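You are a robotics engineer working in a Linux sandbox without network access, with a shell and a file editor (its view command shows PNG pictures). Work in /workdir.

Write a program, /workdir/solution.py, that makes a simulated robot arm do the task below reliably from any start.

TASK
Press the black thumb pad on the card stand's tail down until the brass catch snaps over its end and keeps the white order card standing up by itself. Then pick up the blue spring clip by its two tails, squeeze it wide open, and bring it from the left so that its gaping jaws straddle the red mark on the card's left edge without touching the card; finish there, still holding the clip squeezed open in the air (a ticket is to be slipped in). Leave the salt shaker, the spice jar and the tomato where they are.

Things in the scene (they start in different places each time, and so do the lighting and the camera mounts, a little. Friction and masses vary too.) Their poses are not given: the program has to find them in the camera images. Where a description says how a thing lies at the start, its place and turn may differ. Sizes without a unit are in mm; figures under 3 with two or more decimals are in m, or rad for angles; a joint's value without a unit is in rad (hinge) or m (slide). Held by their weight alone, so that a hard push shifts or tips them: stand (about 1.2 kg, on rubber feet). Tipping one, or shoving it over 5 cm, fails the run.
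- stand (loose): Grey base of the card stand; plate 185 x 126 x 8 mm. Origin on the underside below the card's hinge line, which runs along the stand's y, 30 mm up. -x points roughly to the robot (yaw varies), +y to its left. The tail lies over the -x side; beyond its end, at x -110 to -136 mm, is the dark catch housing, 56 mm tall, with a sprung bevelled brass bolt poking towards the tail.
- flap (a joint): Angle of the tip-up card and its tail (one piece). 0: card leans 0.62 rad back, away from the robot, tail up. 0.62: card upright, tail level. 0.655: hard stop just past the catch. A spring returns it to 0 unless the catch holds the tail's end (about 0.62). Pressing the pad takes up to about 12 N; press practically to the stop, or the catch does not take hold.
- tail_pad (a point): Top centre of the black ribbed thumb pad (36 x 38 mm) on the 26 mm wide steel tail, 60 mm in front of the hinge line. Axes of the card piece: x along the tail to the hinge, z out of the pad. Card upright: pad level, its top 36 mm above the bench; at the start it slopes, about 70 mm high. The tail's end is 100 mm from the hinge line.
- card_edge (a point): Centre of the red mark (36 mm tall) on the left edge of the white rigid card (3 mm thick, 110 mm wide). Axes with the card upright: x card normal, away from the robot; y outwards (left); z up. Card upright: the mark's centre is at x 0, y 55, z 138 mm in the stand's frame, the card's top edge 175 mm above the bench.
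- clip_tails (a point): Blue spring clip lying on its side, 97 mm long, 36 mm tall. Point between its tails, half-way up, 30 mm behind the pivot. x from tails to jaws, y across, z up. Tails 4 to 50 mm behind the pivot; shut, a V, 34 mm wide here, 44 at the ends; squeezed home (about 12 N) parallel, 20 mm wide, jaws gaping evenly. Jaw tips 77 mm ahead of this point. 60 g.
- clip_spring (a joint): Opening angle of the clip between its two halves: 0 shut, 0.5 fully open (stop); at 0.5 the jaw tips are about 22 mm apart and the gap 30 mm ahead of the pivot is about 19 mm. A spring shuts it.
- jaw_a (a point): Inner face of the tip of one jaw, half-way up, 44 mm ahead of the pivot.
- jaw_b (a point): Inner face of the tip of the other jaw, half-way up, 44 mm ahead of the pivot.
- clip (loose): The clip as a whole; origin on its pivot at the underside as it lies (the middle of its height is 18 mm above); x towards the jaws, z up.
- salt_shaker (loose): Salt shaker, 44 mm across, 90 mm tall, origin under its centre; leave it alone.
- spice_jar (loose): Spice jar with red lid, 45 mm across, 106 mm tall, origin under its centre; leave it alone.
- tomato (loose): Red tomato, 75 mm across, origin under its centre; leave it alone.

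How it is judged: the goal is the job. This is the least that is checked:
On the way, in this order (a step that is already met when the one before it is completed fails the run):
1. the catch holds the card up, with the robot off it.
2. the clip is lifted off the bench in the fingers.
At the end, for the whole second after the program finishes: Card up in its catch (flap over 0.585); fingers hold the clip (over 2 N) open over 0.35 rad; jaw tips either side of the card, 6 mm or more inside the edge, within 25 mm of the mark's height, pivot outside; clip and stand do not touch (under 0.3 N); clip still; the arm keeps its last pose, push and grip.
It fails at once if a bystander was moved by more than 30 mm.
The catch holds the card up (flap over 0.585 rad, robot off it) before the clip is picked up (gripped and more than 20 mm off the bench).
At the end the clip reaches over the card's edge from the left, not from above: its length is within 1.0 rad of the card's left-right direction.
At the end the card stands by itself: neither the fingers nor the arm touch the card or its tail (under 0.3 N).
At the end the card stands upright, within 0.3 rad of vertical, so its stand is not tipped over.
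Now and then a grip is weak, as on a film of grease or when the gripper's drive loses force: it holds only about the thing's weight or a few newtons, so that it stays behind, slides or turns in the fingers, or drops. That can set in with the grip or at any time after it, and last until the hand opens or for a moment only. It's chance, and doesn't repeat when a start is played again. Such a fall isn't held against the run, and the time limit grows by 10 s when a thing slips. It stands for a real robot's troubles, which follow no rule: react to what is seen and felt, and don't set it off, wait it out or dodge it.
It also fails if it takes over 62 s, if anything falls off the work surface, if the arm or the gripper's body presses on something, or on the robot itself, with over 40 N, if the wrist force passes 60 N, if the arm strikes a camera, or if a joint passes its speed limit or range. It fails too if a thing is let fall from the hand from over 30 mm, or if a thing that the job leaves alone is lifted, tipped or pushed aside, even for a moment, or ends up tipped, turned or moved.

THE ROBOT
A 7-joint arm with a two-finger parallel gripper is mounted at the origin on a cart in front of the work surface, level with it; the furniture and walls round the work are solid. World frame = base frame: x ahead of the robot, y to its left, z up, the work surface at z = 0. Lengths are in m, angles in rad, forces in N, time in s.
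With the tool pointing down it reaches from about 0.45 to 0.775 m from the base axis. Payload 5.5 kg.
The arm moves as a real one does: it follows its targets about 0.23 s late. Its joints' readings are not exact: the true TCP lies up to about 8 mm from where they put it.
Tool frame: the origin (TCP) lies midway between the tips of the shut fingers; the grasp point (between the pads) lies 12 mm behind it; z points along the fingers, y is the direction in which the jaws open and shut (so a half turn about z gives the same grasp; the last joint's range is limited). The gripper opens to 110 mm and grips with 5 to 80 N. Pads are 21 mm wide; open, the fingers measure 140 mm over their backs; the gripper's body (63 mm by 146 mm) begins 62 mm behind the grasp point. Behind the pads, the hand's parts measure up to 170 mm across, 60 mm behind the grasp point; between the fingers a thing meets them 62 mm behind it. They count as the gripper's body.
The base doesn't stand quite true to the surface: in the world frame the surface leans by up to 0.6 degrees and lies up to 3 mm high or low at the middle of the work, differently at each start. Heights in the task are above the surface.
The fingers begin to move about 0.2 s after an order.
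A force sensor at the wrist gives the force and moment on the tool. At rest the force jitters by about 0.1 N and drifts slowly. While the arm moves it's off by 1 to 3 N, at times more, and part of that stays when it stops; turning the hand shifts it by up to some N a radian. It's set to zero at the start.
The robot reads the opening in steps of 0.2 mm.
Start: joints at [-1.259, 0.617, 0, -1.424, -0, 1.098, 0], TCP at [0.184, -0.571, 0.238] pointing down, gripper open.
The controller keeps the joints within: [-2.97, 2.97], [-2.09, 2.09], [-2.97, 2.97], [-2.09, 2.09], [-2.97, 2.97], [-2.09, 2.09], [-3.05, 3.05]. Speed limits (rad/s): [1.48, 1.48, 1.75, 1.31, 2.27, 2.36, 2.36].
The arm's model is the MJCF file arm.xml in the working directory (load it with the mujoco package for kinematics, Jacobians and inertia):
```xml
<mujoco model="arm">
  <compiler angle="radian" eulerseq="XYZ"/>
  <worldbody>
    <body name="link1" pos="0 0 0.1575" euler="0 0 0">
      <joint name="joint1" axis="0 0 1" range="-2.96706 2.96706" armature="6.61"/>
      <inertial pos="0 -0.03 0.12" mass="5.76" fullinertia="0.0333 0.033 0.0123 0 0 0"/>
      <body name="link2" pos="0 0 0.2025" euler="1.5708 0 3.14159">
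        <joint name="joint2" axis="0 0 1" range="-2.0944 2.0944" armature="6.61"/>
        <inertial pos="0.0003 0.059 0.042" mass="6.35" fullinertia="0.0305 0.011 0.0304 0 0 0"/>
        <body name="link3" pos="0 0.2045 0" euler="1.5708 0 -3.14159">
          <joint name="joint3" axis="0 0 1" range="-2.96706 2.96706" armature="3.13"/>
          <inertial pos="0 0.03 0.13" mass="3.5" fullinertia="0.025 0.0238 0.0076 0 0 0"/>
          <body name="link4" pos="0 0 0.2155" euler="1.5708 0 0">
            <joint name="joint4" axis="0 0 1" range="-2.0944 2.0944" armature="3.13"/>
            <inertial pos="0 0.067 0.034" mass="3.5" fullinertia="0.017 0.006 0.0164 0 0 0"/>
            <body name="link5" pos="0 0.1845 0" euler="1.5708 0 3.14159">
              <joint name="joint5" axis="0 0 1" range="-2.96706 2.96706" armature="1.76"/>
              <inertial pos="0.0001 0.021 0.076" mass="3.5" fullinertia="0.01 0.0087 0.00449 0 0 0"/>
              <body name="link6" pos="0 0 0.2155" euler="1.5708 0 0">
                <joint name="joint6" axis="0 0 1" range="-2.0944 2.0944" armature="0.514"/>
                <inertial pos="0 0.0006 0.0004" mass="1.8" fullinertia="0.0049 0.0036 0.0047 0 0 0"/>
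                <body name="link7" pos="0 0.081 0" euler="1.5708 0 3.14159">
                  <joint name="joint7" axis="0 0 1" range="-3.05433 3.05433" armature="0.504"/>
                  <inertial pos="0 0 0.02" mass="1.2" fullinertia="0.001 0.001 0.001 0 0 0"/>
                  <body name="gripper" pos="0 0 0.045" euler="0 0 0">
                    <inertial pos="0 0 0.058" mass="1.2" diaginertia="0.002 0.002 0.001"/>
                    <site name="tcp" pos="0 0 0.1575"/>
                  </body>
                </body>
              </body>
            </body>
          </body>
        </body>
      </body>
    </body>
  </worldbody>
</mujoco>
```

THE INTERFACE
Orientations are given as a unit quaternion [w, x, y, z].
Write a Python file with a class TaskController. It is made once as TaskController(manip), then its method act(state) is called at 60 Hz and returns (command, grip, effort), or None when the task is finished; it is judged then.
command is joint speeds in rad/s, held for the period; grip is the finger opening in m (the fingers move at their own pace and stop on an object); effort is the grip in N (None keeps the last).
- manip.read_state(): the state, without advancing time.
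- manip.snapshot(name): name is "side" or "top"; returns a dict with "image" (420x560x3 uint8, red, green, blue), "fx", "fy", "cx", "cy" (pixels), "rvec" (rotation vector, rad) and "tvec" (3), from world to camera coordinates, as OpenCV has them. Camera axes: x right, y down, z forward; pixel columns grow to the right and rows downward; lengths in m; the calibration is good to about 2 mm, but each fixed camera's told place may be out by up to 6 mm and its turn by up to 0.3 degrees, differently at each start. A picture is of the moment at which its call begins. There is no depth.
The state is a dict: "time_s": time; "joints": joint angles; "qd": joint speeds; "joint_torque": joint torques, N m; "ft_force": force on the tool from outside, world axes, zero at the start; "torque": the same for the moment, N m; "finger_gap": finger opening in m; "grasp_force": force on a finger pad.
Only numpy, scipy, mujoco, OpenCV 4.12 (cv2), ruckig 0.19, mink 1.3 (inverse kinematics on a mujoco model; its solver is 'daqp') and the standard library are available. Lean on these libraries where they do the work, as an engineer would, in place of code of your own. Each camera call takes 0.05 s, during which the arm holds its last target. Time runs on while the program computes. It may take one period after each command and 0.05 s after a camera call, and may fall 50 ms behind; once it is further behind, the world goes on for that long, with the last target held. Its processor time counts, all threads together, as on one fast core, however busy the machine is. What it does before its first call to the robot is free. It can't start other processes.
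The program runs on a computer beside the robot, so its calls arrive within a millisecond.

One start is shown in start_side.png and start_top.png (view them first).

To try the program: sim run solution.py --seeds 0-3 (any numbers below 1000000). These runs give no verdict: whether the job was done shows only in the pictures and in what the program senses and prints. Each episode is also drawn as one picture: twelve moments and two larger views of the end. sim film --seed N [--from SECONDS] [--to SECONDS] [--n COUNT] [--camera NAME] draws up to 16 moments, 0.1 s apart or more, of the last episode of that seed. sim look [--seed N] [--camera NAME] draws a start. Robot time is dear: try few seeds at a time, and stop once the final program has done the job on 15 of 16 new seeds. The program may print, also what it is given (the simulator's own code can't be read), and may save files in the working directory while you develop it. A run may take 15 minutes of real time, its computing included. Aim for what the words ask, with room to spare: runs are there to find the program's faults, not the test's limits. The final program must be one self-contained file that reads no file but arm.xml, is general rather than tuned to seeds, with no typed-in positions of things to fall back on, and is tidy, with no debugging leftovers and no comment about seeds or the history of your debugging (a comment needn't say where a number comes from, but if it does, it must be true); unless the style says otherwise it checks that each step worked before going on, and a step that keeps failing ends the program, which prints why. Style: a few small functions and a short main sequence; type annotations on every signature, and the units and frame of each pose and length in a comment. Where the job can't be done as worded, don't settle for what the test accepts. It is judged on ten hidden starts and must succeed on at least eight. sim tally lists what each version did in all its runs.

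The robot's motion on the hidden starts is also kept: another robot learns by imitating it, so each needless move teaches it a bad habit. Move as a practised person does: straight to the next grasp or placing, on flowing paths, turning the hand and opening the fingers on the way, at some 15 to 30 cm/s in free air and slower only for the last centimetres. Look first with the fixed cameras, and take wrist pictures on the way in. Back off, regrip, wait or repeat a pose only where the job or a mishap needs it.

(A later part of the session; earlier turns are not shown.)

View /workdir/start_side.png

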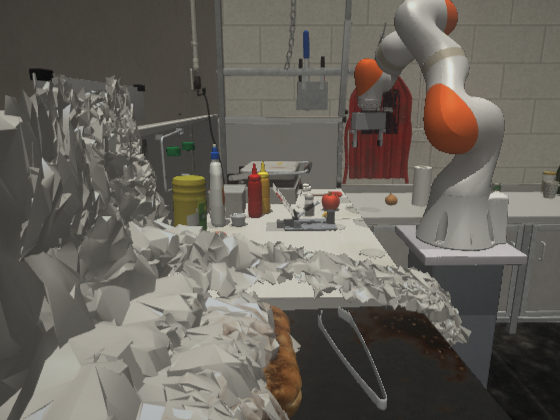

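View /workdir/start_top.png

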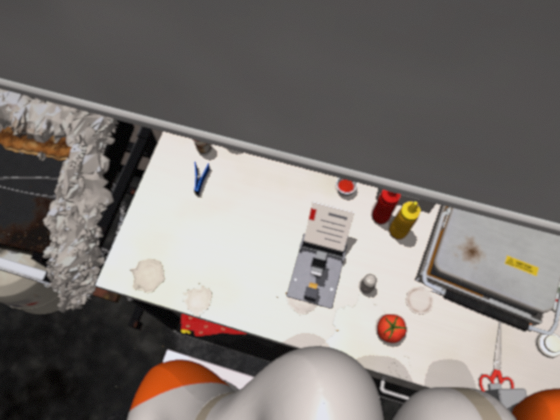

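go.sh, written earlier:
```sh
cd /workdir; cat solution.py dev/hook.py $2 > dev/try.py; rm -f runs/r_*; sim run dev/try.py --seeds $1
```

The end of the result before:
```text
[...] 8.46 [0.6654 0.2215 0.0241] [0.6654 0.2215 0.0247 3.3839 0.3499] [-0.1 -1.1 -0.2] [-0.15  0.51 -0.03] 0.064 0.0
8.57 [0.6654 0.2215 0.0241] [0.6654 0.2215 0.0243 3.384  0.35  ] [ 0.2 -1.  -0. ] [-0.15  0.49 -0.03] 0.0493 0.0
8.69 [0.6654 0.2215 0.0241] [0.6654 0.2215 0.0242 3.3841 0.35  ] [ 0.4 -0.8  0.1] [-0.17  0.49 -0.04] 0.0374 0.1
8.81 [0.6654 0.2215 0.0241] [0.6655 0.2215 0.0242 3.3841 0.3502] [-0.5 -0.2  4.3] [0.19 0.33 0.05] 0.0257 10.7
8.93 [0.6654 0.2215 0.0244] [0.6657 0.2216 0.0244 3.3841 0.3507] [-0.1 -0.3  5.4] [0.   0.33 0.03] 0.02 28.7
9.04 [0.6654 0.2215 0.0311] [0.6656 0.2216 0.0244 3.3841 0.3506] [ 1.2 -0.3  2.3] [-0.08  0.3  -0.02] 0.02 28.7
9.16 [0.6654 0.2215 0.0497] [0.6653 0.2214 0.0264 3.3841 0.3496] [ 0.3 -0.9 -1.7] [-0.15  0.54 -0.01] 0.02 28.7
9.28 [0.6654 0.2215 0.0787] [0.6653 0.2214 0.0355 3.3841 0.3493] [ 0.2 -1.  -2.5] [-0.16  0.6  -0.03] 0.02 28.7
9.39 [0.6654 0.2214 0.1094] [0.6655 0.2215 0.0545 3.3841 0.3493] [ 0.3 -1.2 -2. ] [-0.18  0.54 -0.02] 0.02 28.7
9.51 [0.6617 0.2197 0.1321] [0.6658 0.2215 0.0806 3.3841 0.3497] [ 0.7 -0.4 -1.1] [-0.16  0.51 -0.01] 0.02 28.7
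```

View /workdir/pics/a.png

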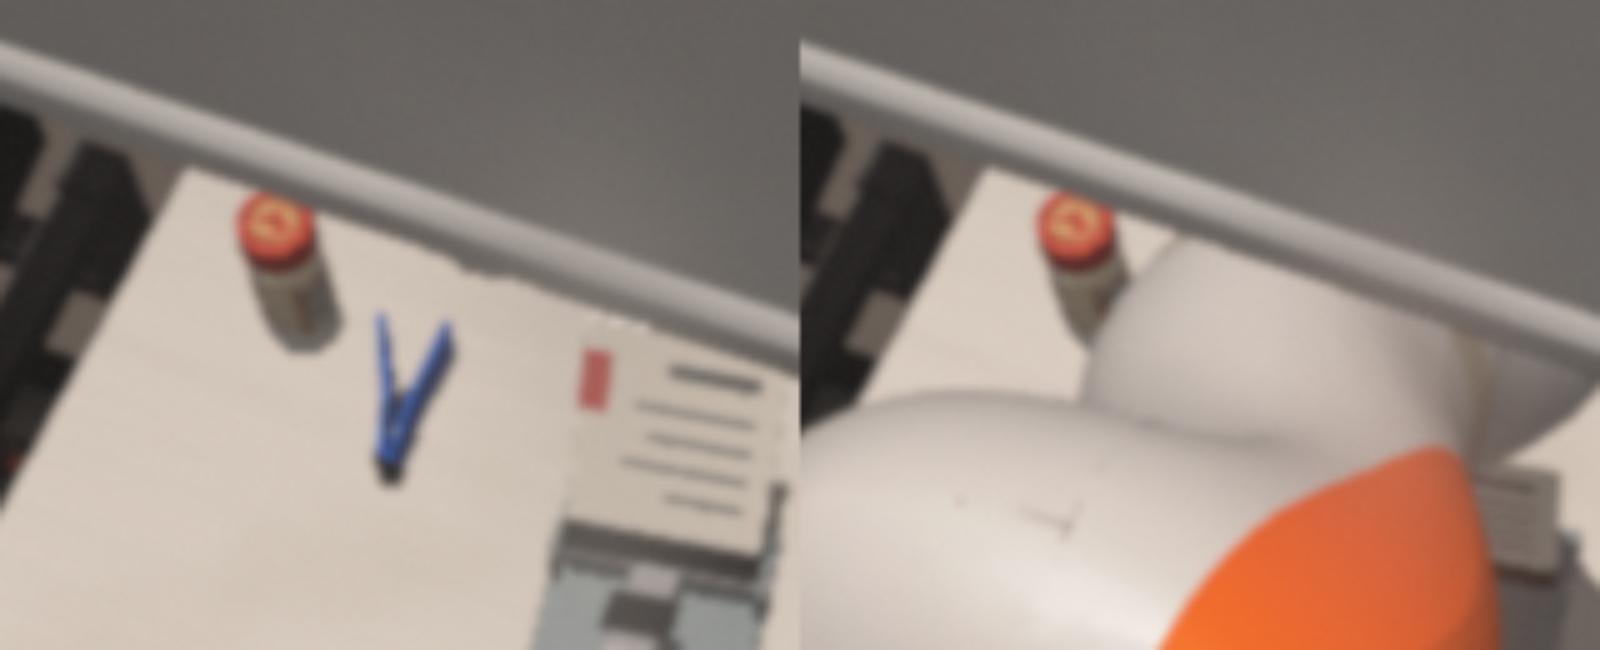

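```bash
cd /workdir && cat -n solution.py | sed -n 1,430p
```

```bash
cd /workdir && cat -n solution.py | sed -n 430,900p
```

```bash
cd /workdir && cat dev/go.sh dev/ed.py dev/chk.py dev/show.py dev/tr.py dev/mk.py; ls dev; sim tally | tail -30
```

```text
     1	"""Latch the order card upright, then hold the spring clip open astride the card's red mark.
     2	
     3	Lengths are in m, angles in rad, forces in N and frames are the robot's base frame, unless a
     4	comment says otherwise. Three kinds of pose are used:
     5	  hand pose   [x, y, z, yaw, lean] of the grasp point. Yaw is the heading of the tool's x axis;
     6	              lean tips the top of the hand towards that heading (0: fingers straight down).
     7	  stand pose  [x, y, z, yaw] of the stand's origin.
     8	  clip pose   [x, y, yaw] of the point between the tails of the clip as it lies on the bench.
     9	"""
    10	from collections.abc import Callable, Generator
    11	from dataclasses import dataclass, replace
    12	from itertools import product
    13	from typing import Any
    14	
    15	import cv2
    16	import mink
    17	import mujoco
    18	import numpy as np
    19	from ruckig import InputParameter, Ruckig, Synchronization, Trajectory
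    20	from scipy.optimize import least_squares
    21	
    22	Array = np.ndarray
    23	Motion = Generator[Array, None, Any]      # yields joint speeds, rad/s, one set per period
    24	Parts = tuple[Array, Array]               # box corners (n, 8, 3) and colours (n, channels)
    25	Evidence = Callable[[Array], Array]       # clip poses (n, 3) -> log likelihoods (n,)
    26	
    27	PERIOD = 1 / 60                           # s
    28	JOINT_SPEEDS = 0.85 * np.array([1.48, 1.48, 1.75, 1.31, 2.27, 2.36, 2.36])   # rad/s
    29	TIP = 0.012                               # fingertips beyond the grasp point
    30	NEAR_REACH = 0.47                         # least x at which the hand works comfortably
    31	ASIDE = np.array([0.33, -0.5, 0.24, 2.5, 0.0])   # hand pose at which the arm hides none of the bench
    32	FREE_SPEED = 0.27                         # m/s
    33	
    34	UPRIGHT = 0.62                            # flap angle in the catch
    35	PAD_AT_STOP = 0.0337                      # height of the fingertips on the pad, pressed home
    36	MARK = np.array([0.0, 0.055, 0.138])      # stand frame, card upright
    37	STAND_MIDDLE = np.array([-0.06, 0.0, 0.03])   # stand frame, middle of what the side camera fits
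    38	
    39	CLIP_REACH = 0.074                        # from between the tails to the jaws' inner tips
    40	CLIP_MIDDLE = 0.018                       # half the clip's height
    41	SQUEEZED_GAP = 0.0195                     # finger opening with the tails squeezed home
    42	GRIP_FORCE = 30.0
    43	WIDE_OPEN = 0.105                         # finger opening when the clip's place is in doubt
    44	PINCH_REACH = 0.62                        # greatest x of a pinch made without seeing what is there
    45	SQUEEZE_SHIFT = 0.007                     # how far squeezing the V pushes the clip forward
    46	GRASP_AHEAD = SQUEEZE_SHIFT + 0.003       # grasp point ahead of the point between the tails
    47	GRASP_HEIGHT = 0.022                      # grasp point above the bench
    48	END_ON = 1.5 * np.pi                      # the yaw of a clip that points to the right, away from the side camera
    49	BITE = 0.022                              # jaw tips inside the card's edge at the end
    50	STAND_OFF = 0.025                         # jaw tips outside the card's edge for the last look
    51	# Clip poses searched: the bench within the arm's reach, ahead of the robot and to its left.
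    52	SEARCH_LOW, SEARCH_HIGH = np.array([0.36, -0.10, 0.0]), np.array([0.72, 0.40, 2 * np.pi])
    53	
    54	cv2.setNumThreads(1)
    55	random = np.random.default_rng(0)
    56	
    57	
    58	class Failure(Exception):
    59	    """A step that cannot be done; the message says why."""
    60	
    61	
    62	# ------------------------------------------------------------------------------------ shapes
    63	
    64	CORNERS = np.array(list(product((False, True), repeat=3)))
    65	FACES = np.array([[0, 1, 3, 2], [4, 6, 7, 5], [0, 4, 5, 1], [2, 3, 7, 6], [0, 2, 6, 4], [1, 5, 7, 3]])
    66	
    67	
    68	def turn(yaw: float, pitch: float = 0.0) -> Array:
    69	    """Rotation matrix: yaw about z, then pitch about the new y (positive takes x down)."""
    70	    return cv2.Rodrigues((0.0, 0.0, float(yaw)))[0] @ cv2.Rodrigues((0.0, float(pitch), 0.0))[0]
    71	
    72	
    73	def on_stand(stand: Array, points: Array) -> Array:
    74	    """Points (..., 3) from the stand's frame to the base frame."""
    75	    return np.asarray(points) @ turn(stand[3]).T + stand[:3]
    76	
    77	
    78	def box(x0: float, x1: float, y0: float, y1: float, z0: float, z1: float) -> Array:
    79	    """Corners, in m, of the box between limits given in mm."""
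    80	    return np.where(CORNERS, [x1, y1, z1], [x0, y0, z0]) / 1000
    81	
    82	
    83	def stand_parts(flap: float) -> Parts:
    84	    """The stand in its own frame, in drawing order, with RGB colours."""
    85	    def swung(corners: Array) -> Array:
    86	        return corners @ turn(0.0, UPRIGHT - flap).T + [0.0, 0.0, 0.03]
    87	
    88	    bolt = box(-110, -94, -10, 10, 36.5, 50)
    89	    bolt[[5, 7], 0] = -0.107
    90	    black, grey = (35, 35, 35), (130, 130, 135)
    91	    corners, colours = zip(
    92	        (box(-140.5, 44.5, -63, 63, 2, 8), (150, 150, 155)),            # plate
    93	        (box(-12, 12, -63, -57, 8, 36), grey),                          # right hinge cheek
    94	        (swung(box(-1.5, 1.5, -55, 55, 0, 145)), (225, 220, 215)),      # card
    95	        (swung(box(-1.7, 1.7, 44, 55.2, 90, 126)), (190, 30, 30)),      # mark
    96	        (swung(box(-3.5, 3.5, -55, 55, 0, 16)), black),                 # card holder
    97	        (swung(box(-100, -3.5, -13, 13, -2, 2)), (185, 185, 185)),      # tail
    98	        (swung(box(-78, -42, -19, 19, 2, 6)), black),                   # thumb pad
    99	        (box(-12, 12, 57, 63, 8, 36), grey),                            # left hinge cheek
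   100	        (bolt, (235, 175, 70)),
   101	        (box(-135, -110, -15.5, 15.5, 8, 56), (85, 85, 88)))            # catch housing
   102	    return np.array(corners), np.array(colours, float)
   103	
   104	
   105	def open_clip_parts() -> Parts:
   106	    """The clip squeezed home, 255 where it is blue; frame: between the tails, x towards the jaws."""
   107	    corners, colours = [box(25, 35, -6, 6, -18, -12), box(25, 35, -6, 6, -12, 18)], [255, 0]   # lug, spring
   108	    for side in (-1, 1):
   109	        for x0, x1, colour in ((-20, 0, 255), (0, 30, 255), (30, 73, 255), (73, 77, 0)):
   110	            piece = box(x0, x1, *sorted((5.8 * side, 9.2 * side)), -18, 18)
   111	            piece[:, 1] += side * 0.113 * np.maximum(piece[:, 0] - 0.03, 0.0)      # the jaws flare
   112	            corners.append(piece)
   113	            colours.append(colour)
   114	    return np.array(corners), np.array(colours, float)[:, None]
   115	
   116	
   117	def shut_clip_points() -> Array:
   118	    """Points (n, 3) all over the blue of the shut clip; frame: on the bench between the tails."""
   119	    along = np.linspace(-0.048, 0.040, 12)
   120	    half = np.c_[along, 0.008 + 0.113 * np.maximum(along, 0.0), 0 * along] @ turn(-0.25).T
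   121	    return np.array([[x + 0.03, side * y, z] for z in (0.005, 0.018, 0.031)
   122	                     for x, y, _ in half for side in (-1, 1)])
   123	
   124	
   125	CLIP_POINTS = shut_clip_points()
   126	CLIP_OUTLINE = CLIP_POINTS[:len(CLIP_POINTS) // 3]
   127	CLIP_CORNERS = np.array([[x, side * y, z] for x, y in ((-0.017, 0.021), (0.028, 0.01), (0.072, 0.003))
   128	                         for side in (-1, 1) for z in (0.0, 0.036)])
   129	OPEN_CLIP = open_clip_parts()
   130	FINGER = box(-10.5, 10.5, -6, 6, -12, 62)     # about the middle of its pad, z towards the wrist
   131	
   132	
   133	def lay_out(clips: Array, points: Array) -> Array:
   134	    """Points (m, 3) of the clip's frame in the base frame, for n clip poses: (n, m, 3)."""
   135	    terms = np.c_[clips[:, :2], np.cos(clips[:, 2]), np.sin(clips[:, 2]), np.ones(len(clips))]
   136	    x, y, z = points.T
   137	    zero, one = 0 * x, 0 * x + 1
   138	    factors = np.array([[one, zero, zero], [zero, one, zero], [x, y, zero], [-y, x, zero], [zero, zero, z]])
   139	    return (terms @ factors.transpose(0, 2, 1).reshape(5, -1)).reshape(len(clips), -1, 3)
   140	
   141	
   142	# ---------------------------------------------------------------------------------- pictures
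   143	
   144	class Picture:
   145	    """A snapshot with its calibration. Pixels are (column, row)."""
   146	
   147	    def __init__(self, shot: dict) -> None:
   148	        self.rgb = shot["image"].astype(np.float32)
   149	        self.axes = cv2.Rodrigues(np.asarray(shot["rvec"]))[0]
   150	        self.eye = -self.axes.T @ shot["tvec"]
   151	        self.focal = np.array([shot["fx"], shot["fy"]])
   152	        self.centre = np.array([shot["cx"], shot["cy"]])
   153	        lens = np.vstack([np.c_[np.diag(self.focal), self.centre], [0.0, 0.0, 1.0]])
   154	        self.matrix = lens @ np.c_[self.axes, shot["tvec"]]
   155	
   156	    def project(self, points: Array) -> Array:
   157	        """Pixels (..., 2) of points (..., 3)."""
   158	        return cv2.perspectiveTransform(points.reshape(1, -1, 3), self.matrix).reshape(*points.shape[:-1], 2)
   159	
   160	    def cast(self, pixels: Array, height: float) -> Array:
   161	        """Where the pixels' rays meet the level plane at this height."""
   162	        rays = np.insert((pixels - self.centre) / self.focal, 2, 1.0, axis=-1) @ self.axes
   163	        return self.eye + rays * (height - self.eye[2]) / rays[..., 2:]
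   164	
   165	    def sample(self, image: Array, points: Array) -> Array:
   166	        """Values of an image of this picture's size at points (n, m, 3)."""
   167	        return cv2.remap(image, self.project(points).astype(np.float32), None, cv2.INTER_LINEAR)
   168	
   169	    def window(self, points: Array, margin: int) -> tuple[slice, slice]:
   170	        """Rows and columns round the points, with a margin in pixels."""
   171	        pixels = self.project(points).reshape(-1, 2)
   172	        low = np.maximum(pixels.min(0) - margin, 0).astype(int)
   173	        high = np.minimum(pixels.max(0) + margin + 1, self.rgb.shape[1::-1]).astype(int)
   174	        return slice(low[1], high[1]), slice(low[0], high[0])
   175	
   176	    def draw(self, parts: Parts, window: tuple[slice, slice], ground: int, shade: float) -> Array:
   177	        """The window with the boxes drawn in order; upright faces are darkened by `shade`."""
   178	        fine = 5
   179	        (corners, colours), (rows, columns) = parts, window
   180	        size = (columns.stop - columns.start, rows.stop - rows.start)
   181	        image = np.full((size[1] * fine, size[0] * fine, colours.shape[1]), ground, np.uint8)
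   182	        pixels = (self.project(corners) - [columns.start, rows.start] + 0.5) * fine - 0.5
   183	        pixels = np.round(16 * pixels).astype(np.int32)
   184	        quads = corners[:, FACES]
   185	        normals = np.cross(quads[:, :, 1] - quads[:, :, 0], quads[:, :, 3] - quads[:, :, 0])
   186	        upward = np.maximum(normals[..., 2], 0.0) / np.linalg.norm(normals, axis=2)
   187	        light = 1 - shade + shade * np.sqrt(upward)
   188	        for part, face in zip(*np.nonzero((normals * (self.eye - quads[:, :, 0])).sum(2) > 0)):
   189	            colour = (colours[part] * light[part, face]).tolist()
   190	            cv2.fillConvexPoly(image, pixels[part, FACES[face]], colour, cv2.LINE_8, 4)
   191	        return cv2.resize(image, size, interpolation=cv2.INTER_AREA).astype(np.float32)
   192	
   193	
   194	def edges(rgb: Array, blur: float) -> Array:
   195	    """Gradients of brightness and of warmth, which depend little on the lighting."""
   196	    logs = np.log(cv2.GaussianBlur(rgb, (0, 0), blur) + 40)
   197	    tones = np.dstack([logs.mean(2), 0.7 * (logs[..., 0] - logs[..., 2])])
   198	    return np.dstack([cv2.Sobel(tones, -1, 1, 0), cv2.Sobel(tones, -1, 0, 1)]) / 8
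   199	
   200	
   201	def blueness(rgb: Array, low: float, high: float) -> Array:
   202	    """0 to 1 as the share of blue above red and green goes from `low` to `high`."""
   203	    share = (rgb[..., 2] - np.maximum(rgb[..., 0], rgb[..., 1])) / (rgb[..., 2] + 20)
   204	    return np.clip((share - low) / (high - low), 0, 1).astype(np.float32)
   205	
   206	
   207	def clear_of_shelf(top: Picture) -> Array:
   208	    """1 at the top picture's pixels this side of the shelf, which looks the same all along y."""
   209	    xs, ys = np.arange(0.34, 1.0, 0.002), np.arange(-0.3, 0.65, 0.005)
   210	    grid = np.stack(np.broadcast_arrays(xs[:, None], ys, 0.0), -1)
   211	    plain = np.abs(np.diff(top.sample(top.rgb.mean(2), grid), axis=1)).mean(1) < 2.0
   212	    limit = xs[plain].min(initial=xs[-1]) - 0.004
   213	    pixels = np.dstack(np.meshgrid(*map(np.arange, top.rgb.shape[1::-1])))
   214	    return (top.cast(pixels, 0.0)[..., 0] < limit).astype(np.float32)
   215	
   216	
   217	def bare_bench(side: Picture) -> Array:
   218	    """1 at the side picture's pixels that show plain, lit bench."""
   219	    grey = cv2.GaussianBlur(side.rgb.mean(2), (0, 0), 0.6)
   220	    flat = cv2.morphologyEx(grey, cv2.MORPH_GRADIENT, np.ones((3, 3))) < 0.035 * grey
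   221	    flat &= over_search_area(side)
   222	    flat &= grey > 0.92 * np.percentile(grey[flat], 75)
   223	    _, labels, stats, _ = cv2.connectedComponentsWithStats(flat.astype(np.uint8), connectivity=4)
   224	    large = flat & (stats[labels, cv2.CC_STAT_AREA] > 120)
   225	    return cv2.dilate(large.astype(np.float32), np.ones((3, 3)))
   226	
   227	
   228	def over_search_area(picture: Picture) -> Array:
   229	    """True at the pixels in which a clip within the search area could show."""
   230	    limits = np.where(CORNERS, [*SEARCH_HIGH[:2] + 0.02, 0.04], [*SEARCH_LOW[:2] - 0.06, 0.0])
   231	    outline = cv2.convexHull(picture.project(limits).astype(np.int32))
   232	    return cv2.fillConvexPoly(np.zeros(picture.rgb.shape[:2], np.uint8), outline, 1) > 0
   233	
   234	
   235	def refine(mismatch: Callable[[Array], Array], start: Array, doubt: Array, steps: Array) -> Array:
   236	    """Parameters with the least mismatch, given a prior of `start` +- `doubt`.
   237	
   238	    `steps` are changes that move the drawing by about half a pixel.
   239	    """
   240	    def residuals(moved: Array) -> Array:
   241	        return np.r_[mismatch(start + moved * steps).ravel(), moved * steps / doubt]
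   242	
   243	    def slopes(moved: Array) -> Array:
   244	        return np.stack([residuals(moved + e) - residuals(moved - e) for e in np.eye(len(start))], 1) / 2
   245	
   246	    fit = least_squares(residuals, np.zeros(len(start)), slopes, x_scale=4.0, xtol=0.02, max_nfev=8)
   247	    return start + fit.x * steps
   248	
   249	
   250	# --------------------------------------------------------------------------- finding the stand
   251	
   252	def stand_edges(picture: Picture, parts: Parts, stand: Array, window: tuple[slice, slice],
   253	                blur: float) -> Array:
   254	    """The edges that the stand would show in the window."""
   255	    return edges(picture.draw((on_stand(stand, parts[0]), parts[1]), window, 225, 0.45), blur)
   256	
   257	
   258	def slide_stand(picture: Picture, parts: Parts, stand: Array, seen: Array, blur: float,
   259	                reach: int) -> tuple[float, Array]:
   260	    """Best match within `reach` pixels of a stand pose: its correlation, and the pose there."""
   261	    window = picture.window(on_stand(stand, parts[0]), reach + 4)
   262	    model = stand_edges(picture, parts, stand, window, blur)[reach:-reach, reach:-reach]
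   263	    real = edges(picture.rgb[window], 0.7) * seen[window][..., None]
   264	    _, best, _, place = cv2.minMaxLoc(cv2.matchTemplate(real, model, cv2.TM_CCORR))
   265	    origin = picture.cast(picture.project(stand[:3]) + place - reach, stand[2])
   266	    return best / np.linalg.norm(real) / np.linalg.norm(model), np.r_[origin, stand[3]]
   267	
   268	
   269	def fit_stand(picture: Picture, parts: Parts, stand: Array, seen: Array, blur: float,
   270	              doubt: Array) -> Array:
   271	    """The stand pose, as this camera has it, that best explains the edges in the picture."""
   272	    window = picture.window(on_stand(stand, parts[0]), 4)
   273	    real, weight = edges(picture.rgb[window], 0.7), seen[window][..., None]
   274	
   275	    def mismatch(pose: Array) -> Array:
   276	        return 0.25 * weight * np.arcsinh((stand_edges(picture, parts, pose, window, blur) - real) / 0.04)
   277	
   278	    return refine(mismatch, stand, doubt, np.array([0.0015, 0.003, 0.0015, 0.02]))
   279	
   280	
   281	def brass_spots(side: Picture) -> list[Array]:
   282	    """Places within reach where a small brass-coloured blob may be the catch's bolt."""
   283	    hue, saturation, value = cv2.split(cv2.cvtColor(side.rgb / 255, cv2.COLOR_RGB2HSV))
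   284	    brass = (np.abs(hue - 38) < 12) & (saturation > 0.4) & (value > 0.25)
   285	    _, _, stats, centres = cv2.connectedComponentsWithStats(brass.astype(np.uint8))
   286	    spots = [side.cast(centre, 0.042) for area, centre in zip(stats[:, cv2.CC_STAT_AREA], centres)
   287	             if 2 <= area <= 60]
   288	    return [spot for spot in spots if 0.3 < spot[0] < 0.7 and abs(spot[1]) < 0.35]
   289	
   290	
   291	def stand_from_side(side: Picture) -> Array:
   292	    """The stand pose as the side camera has it: exact across the view, rough in depth."""
   293	    parts, seen = stand_parts(0.0), np.ones(side.rgb.shape[:2], np.float32)
   294	    guesses = [np.r_[spot - turn(yaw) @ [-0.104, 0.0, 0.042], yaw]
   295	               for spot in brass_spots(side) for yaw in np.linspace(-0.4, 0.4, 9)]
   296	    matches = [slide_stand(side, parts, guess, seen, 0.7, 3) for guess in guesses]
   297	    score, stand = max(matches, key=lambda match: match[0], default=(0.0, None))
   298	    if score < 0.2:
   299	        raise Failure("the card stand is not to be seen")
   300	    return fit_stand(side, parts, stand, seen, 0.7, np.array([0.05, 0.05, 0.003, 0.3]))
   301	
   302	
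   303	def with_yaw(side: Picture, stand: Array, yaw: float) -> Array:
   304	    """The side camera's stand pose fitted again, with the yaw known."""
   305	    origin = on_stand(stand, STAND_MIDDLE) - turn(yaw) @ STAND_MIDDLE
   306	    return fit_stand(side, stand_parts(0.0), np.r_[origin, yaw], np.ones(side.rgb.shape[:2], np.float32),
   307	                     0.7, np.array([0.05, 0.05, 0.003, 0.002]))
   308	
   309	
   310	def stand_from_top(top: Picture, seen: Array, guess: Array) -> Array | None:
   311	    """The stand pose as the top camera has it, or None if the shelf hides the plate's front."""
   312	    parts, guess = stand_parts(0.0), guess * [1, 1, 0, 1]
   313	    if top.sample(seen, on_stand(guess, [[[-0.132, 0.0, 0.0]]])).item() < 1:
   314	        return None
   315	    _, stand = slide_stand(top, parts, guess, seen, 1.2, 20)
   316	    return fit_stand(top, parts, stand, seen, 1.2, np.array([0.01, 0.01, 0.0005, 0.03]))
   317	
   318	
   319	@dataclass
   320	class Scene:
   321	    """Where the stand is for the arm, from both cameras and from what the arm has felt and shown."""
   322	    eye: Array                    # the side camera's place
   323	    from_side: Array              # stand pose as the side camera has it
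   324	    from_top: Array | None        # stand pose as the top camera has it
   325	    bench: float = 0.0            # the bench's height as felt on the thumb pad
   326	    offset: Array | None = None   # from where the arm has the held clip to where the side camera has it
   327	
   328	    def side_offset(self) -> Array:
   329	        """The offset as measured on the clip or, until then, as the two cameras' disagreement suggests."""
   330	        if self.offset is not None:
   331	            return self.offset
   332	        seen = on_stand(self.from_side, STAND_MIDDLE)
   333	        if self.from_top is None:
   334	            return np.array([0.0, 0.0, self.from_side[2] - self.bench])
   335	        above = on_stand(self.from_top, STAND_MIDDLE) + [0.0, 0.0, self.bench]
   336	        apart = self.eye + (seen - self.eye) * (above - self.eye)[1] / (seen - self.eye)[1] - above
   337	        return apart * [0.5, 0.0, 0.9]
   338	
   339	    def on_ray(self, point: Array, axis: int, value: float) -> Array:
   340	        """A point of the stand's frame, slid along the side camera's ray until one coordinate has a value."""
   341	        seen = on_stand(self.from_side, point)
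   342	        ray, place = seen - self.eye, seen - self.side_offset()
   343	        return place + ray * (value - place[axis]) / ray[axis]
   344	
   345	    def stand(self) -> Array:
   346	        """The stand pose for the arm to use."""
   347	        middle, yaw = self.on_ray(STAND_MIDDLE, 2, self.bench + STAND_MIDDLE[2]), self.from_side[3]
   348	        if self.from_top is not None:
   349	            y = (middle[1] + on_stand(self.from_top, STAND_MIDDLE)[1]) / 2
   350	            middle = self.on_ray(STAND_MIDDLE, 1, y)
   351	        return np.r_[(middle - turn(yaw) @ STAND_MIDDLE)[:2], self.bench, yaw]
   352	
   353	    def mark(self) -> Array:
   354	        """The centre of the red mark."""
   355	        rough = on_stand(self.stand(), MARK)
   356	        return np.r_[self.on_ray(MARK, 1, rough[1])[:2], rough[2]]
   357	
   358	
   359	# ---------------------------------------------------------------------------- finding the clip
   360	
   361	@dataclass
   362	class Grasp:
   363	    hand: Array       # hand pose
   364	    opening: float    # of the fingers on the way down
   365	    sure: bool        # whether the clip is sure to pass between them
   366	
   367	
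   368	def seen_from_top(top: Picture, offset: Array) -> Evidence:
   369	    """Blue counts for a clip pose and all else against it; under the shelf nothing counts."""
   370	    seen = clear_of_shelf(top)
   371	    bench = top.rgb[(seen > 0) & over_search_area(top)]
   372	    tint = np.median(bench / (bench.mean(1, keepdims=True) + 1), axis=0)
   373	    votes = (blueness(top.rgb / tint, 0.08, 0.25) - 0.3) * seen
   374	    return lambda clips: 2.0 * top.sample(votes, lay_out(clips, CLIP_POINTS) + offset).sum(1)
   375	
   376	
   377	def seen_from_side(side: Picture, offset: Array) -> Evidence:
   378	    """The clip must span whatever blue shows past the clutter, and not cover bare bench."""
   379	    rows, columns = np.nonzero((blueness(side.rgb, 0.13, 0.2) > 0) & over_search_area(side))
   380	    blue = np.c_[columns, rows]
   381	    bench = cv2.GaussianBlur(bare_bench(side), (0, 0), 1.2)
   382	
   383	    def evidence(clips: Array) -> Array:
   384	        points = lay_out(clips, CLIP_CORNERS) + offset
   385	        inside = 0.75 * points + 0.25 * points.mean(1, keepdims=True)
   386	        score = -np.minimum(2.0 * side.sample(bench, inside).sum(1), 6.0)
   387	        if len(blue) >= 2:
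   388	            pixels = side.project(points)
   389	            unspanned = np.maximum(np.c_[pixels.min(1) - blue.min(0), blue.max(0) - pixels.max(1)], 0.0)
   390	            score -= np.minimum(0.5 * ((unspanned / 1.5)**2).sum(1), 25.0)
   391	        return score
   392	
   393	    return evidence
   394	
   395	
   396	def left_of(stand: Array) -> Evidence:
   397	    """At the start the clip is in easy reach, well left of the stand, its jaws towards the robot."""
   398	    def evidence(clips: Array) -> Array:
   399	        aside = (clips[:, :2] - stand[:2]) @ turn(stand[3])[:2, 1]
   400	        distance = np.linalg.norm(clips[:, :2], axis=1)
   401	        return -5.0 * (1 + np.cos(clips[:, 2])) - 6.0 * (aside < 0.13) - 3.0 * ((distance > 0.72) | (clips[:, 1] < 0.14))
   402	
   403	    return evidence
   404	
   405	
   406	def near(clip: Array, distance: float, angle: float) -> Evidence:
   407	    """The clip lies within about this distance and this angle of a clip pose."""
   408	    def evidence(clips: Array) -> Array:
   409	        apart = np.linalg.norm(clips[:, :2] - clip[:2], axis=1)
   410	        return (np.cos(clips[:, 2] - clip[2]) - 1) / angle**2 - 0.5 * (apart / distance)**2
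   411	
   412	    return evidence
   413	
   414	
   415	def meeting(clips: Array, grasp: Array, opening: float) -> Array:
   416	    """For each clip pose, what open fingers lowered at a hand pose meet.
   417	
   418	    Columns: it is under the finger on the hand's right, under the left one, between the fingers.
   419	    """
   420	    ahead, left, _ = np.moveaxis((lay_out(clips, CLIP_OUTLINE) - grasp[:3]) @ turn(grasp[3]), 2, 0)
   421	    under = [((np.abs(ahead) < 0.013) & (np.abs(side * left - opening / 2 - 0.006) < 0.009)).any(1)
   422	             for side in (-1, 1)]
   423	    between = ((np.abs(ahead) < 0.007) & (np.abs(left) < opening / 2)).any(1)
   424	    return np.c_[under[0], under[1], between & ~under[0] & ~under[1]]
   425	
   426	
   427	def felt(grasp: Grasp, outcome: int | None) -> Evidence:
   428	    """The fingers met the clip as in a column of `meeting`, or (None) not at all."""
   429	    def evidence(clips: Array) -> Array:
   430	        met = meeting(clips, grasp.hand, grasp.opening)
```

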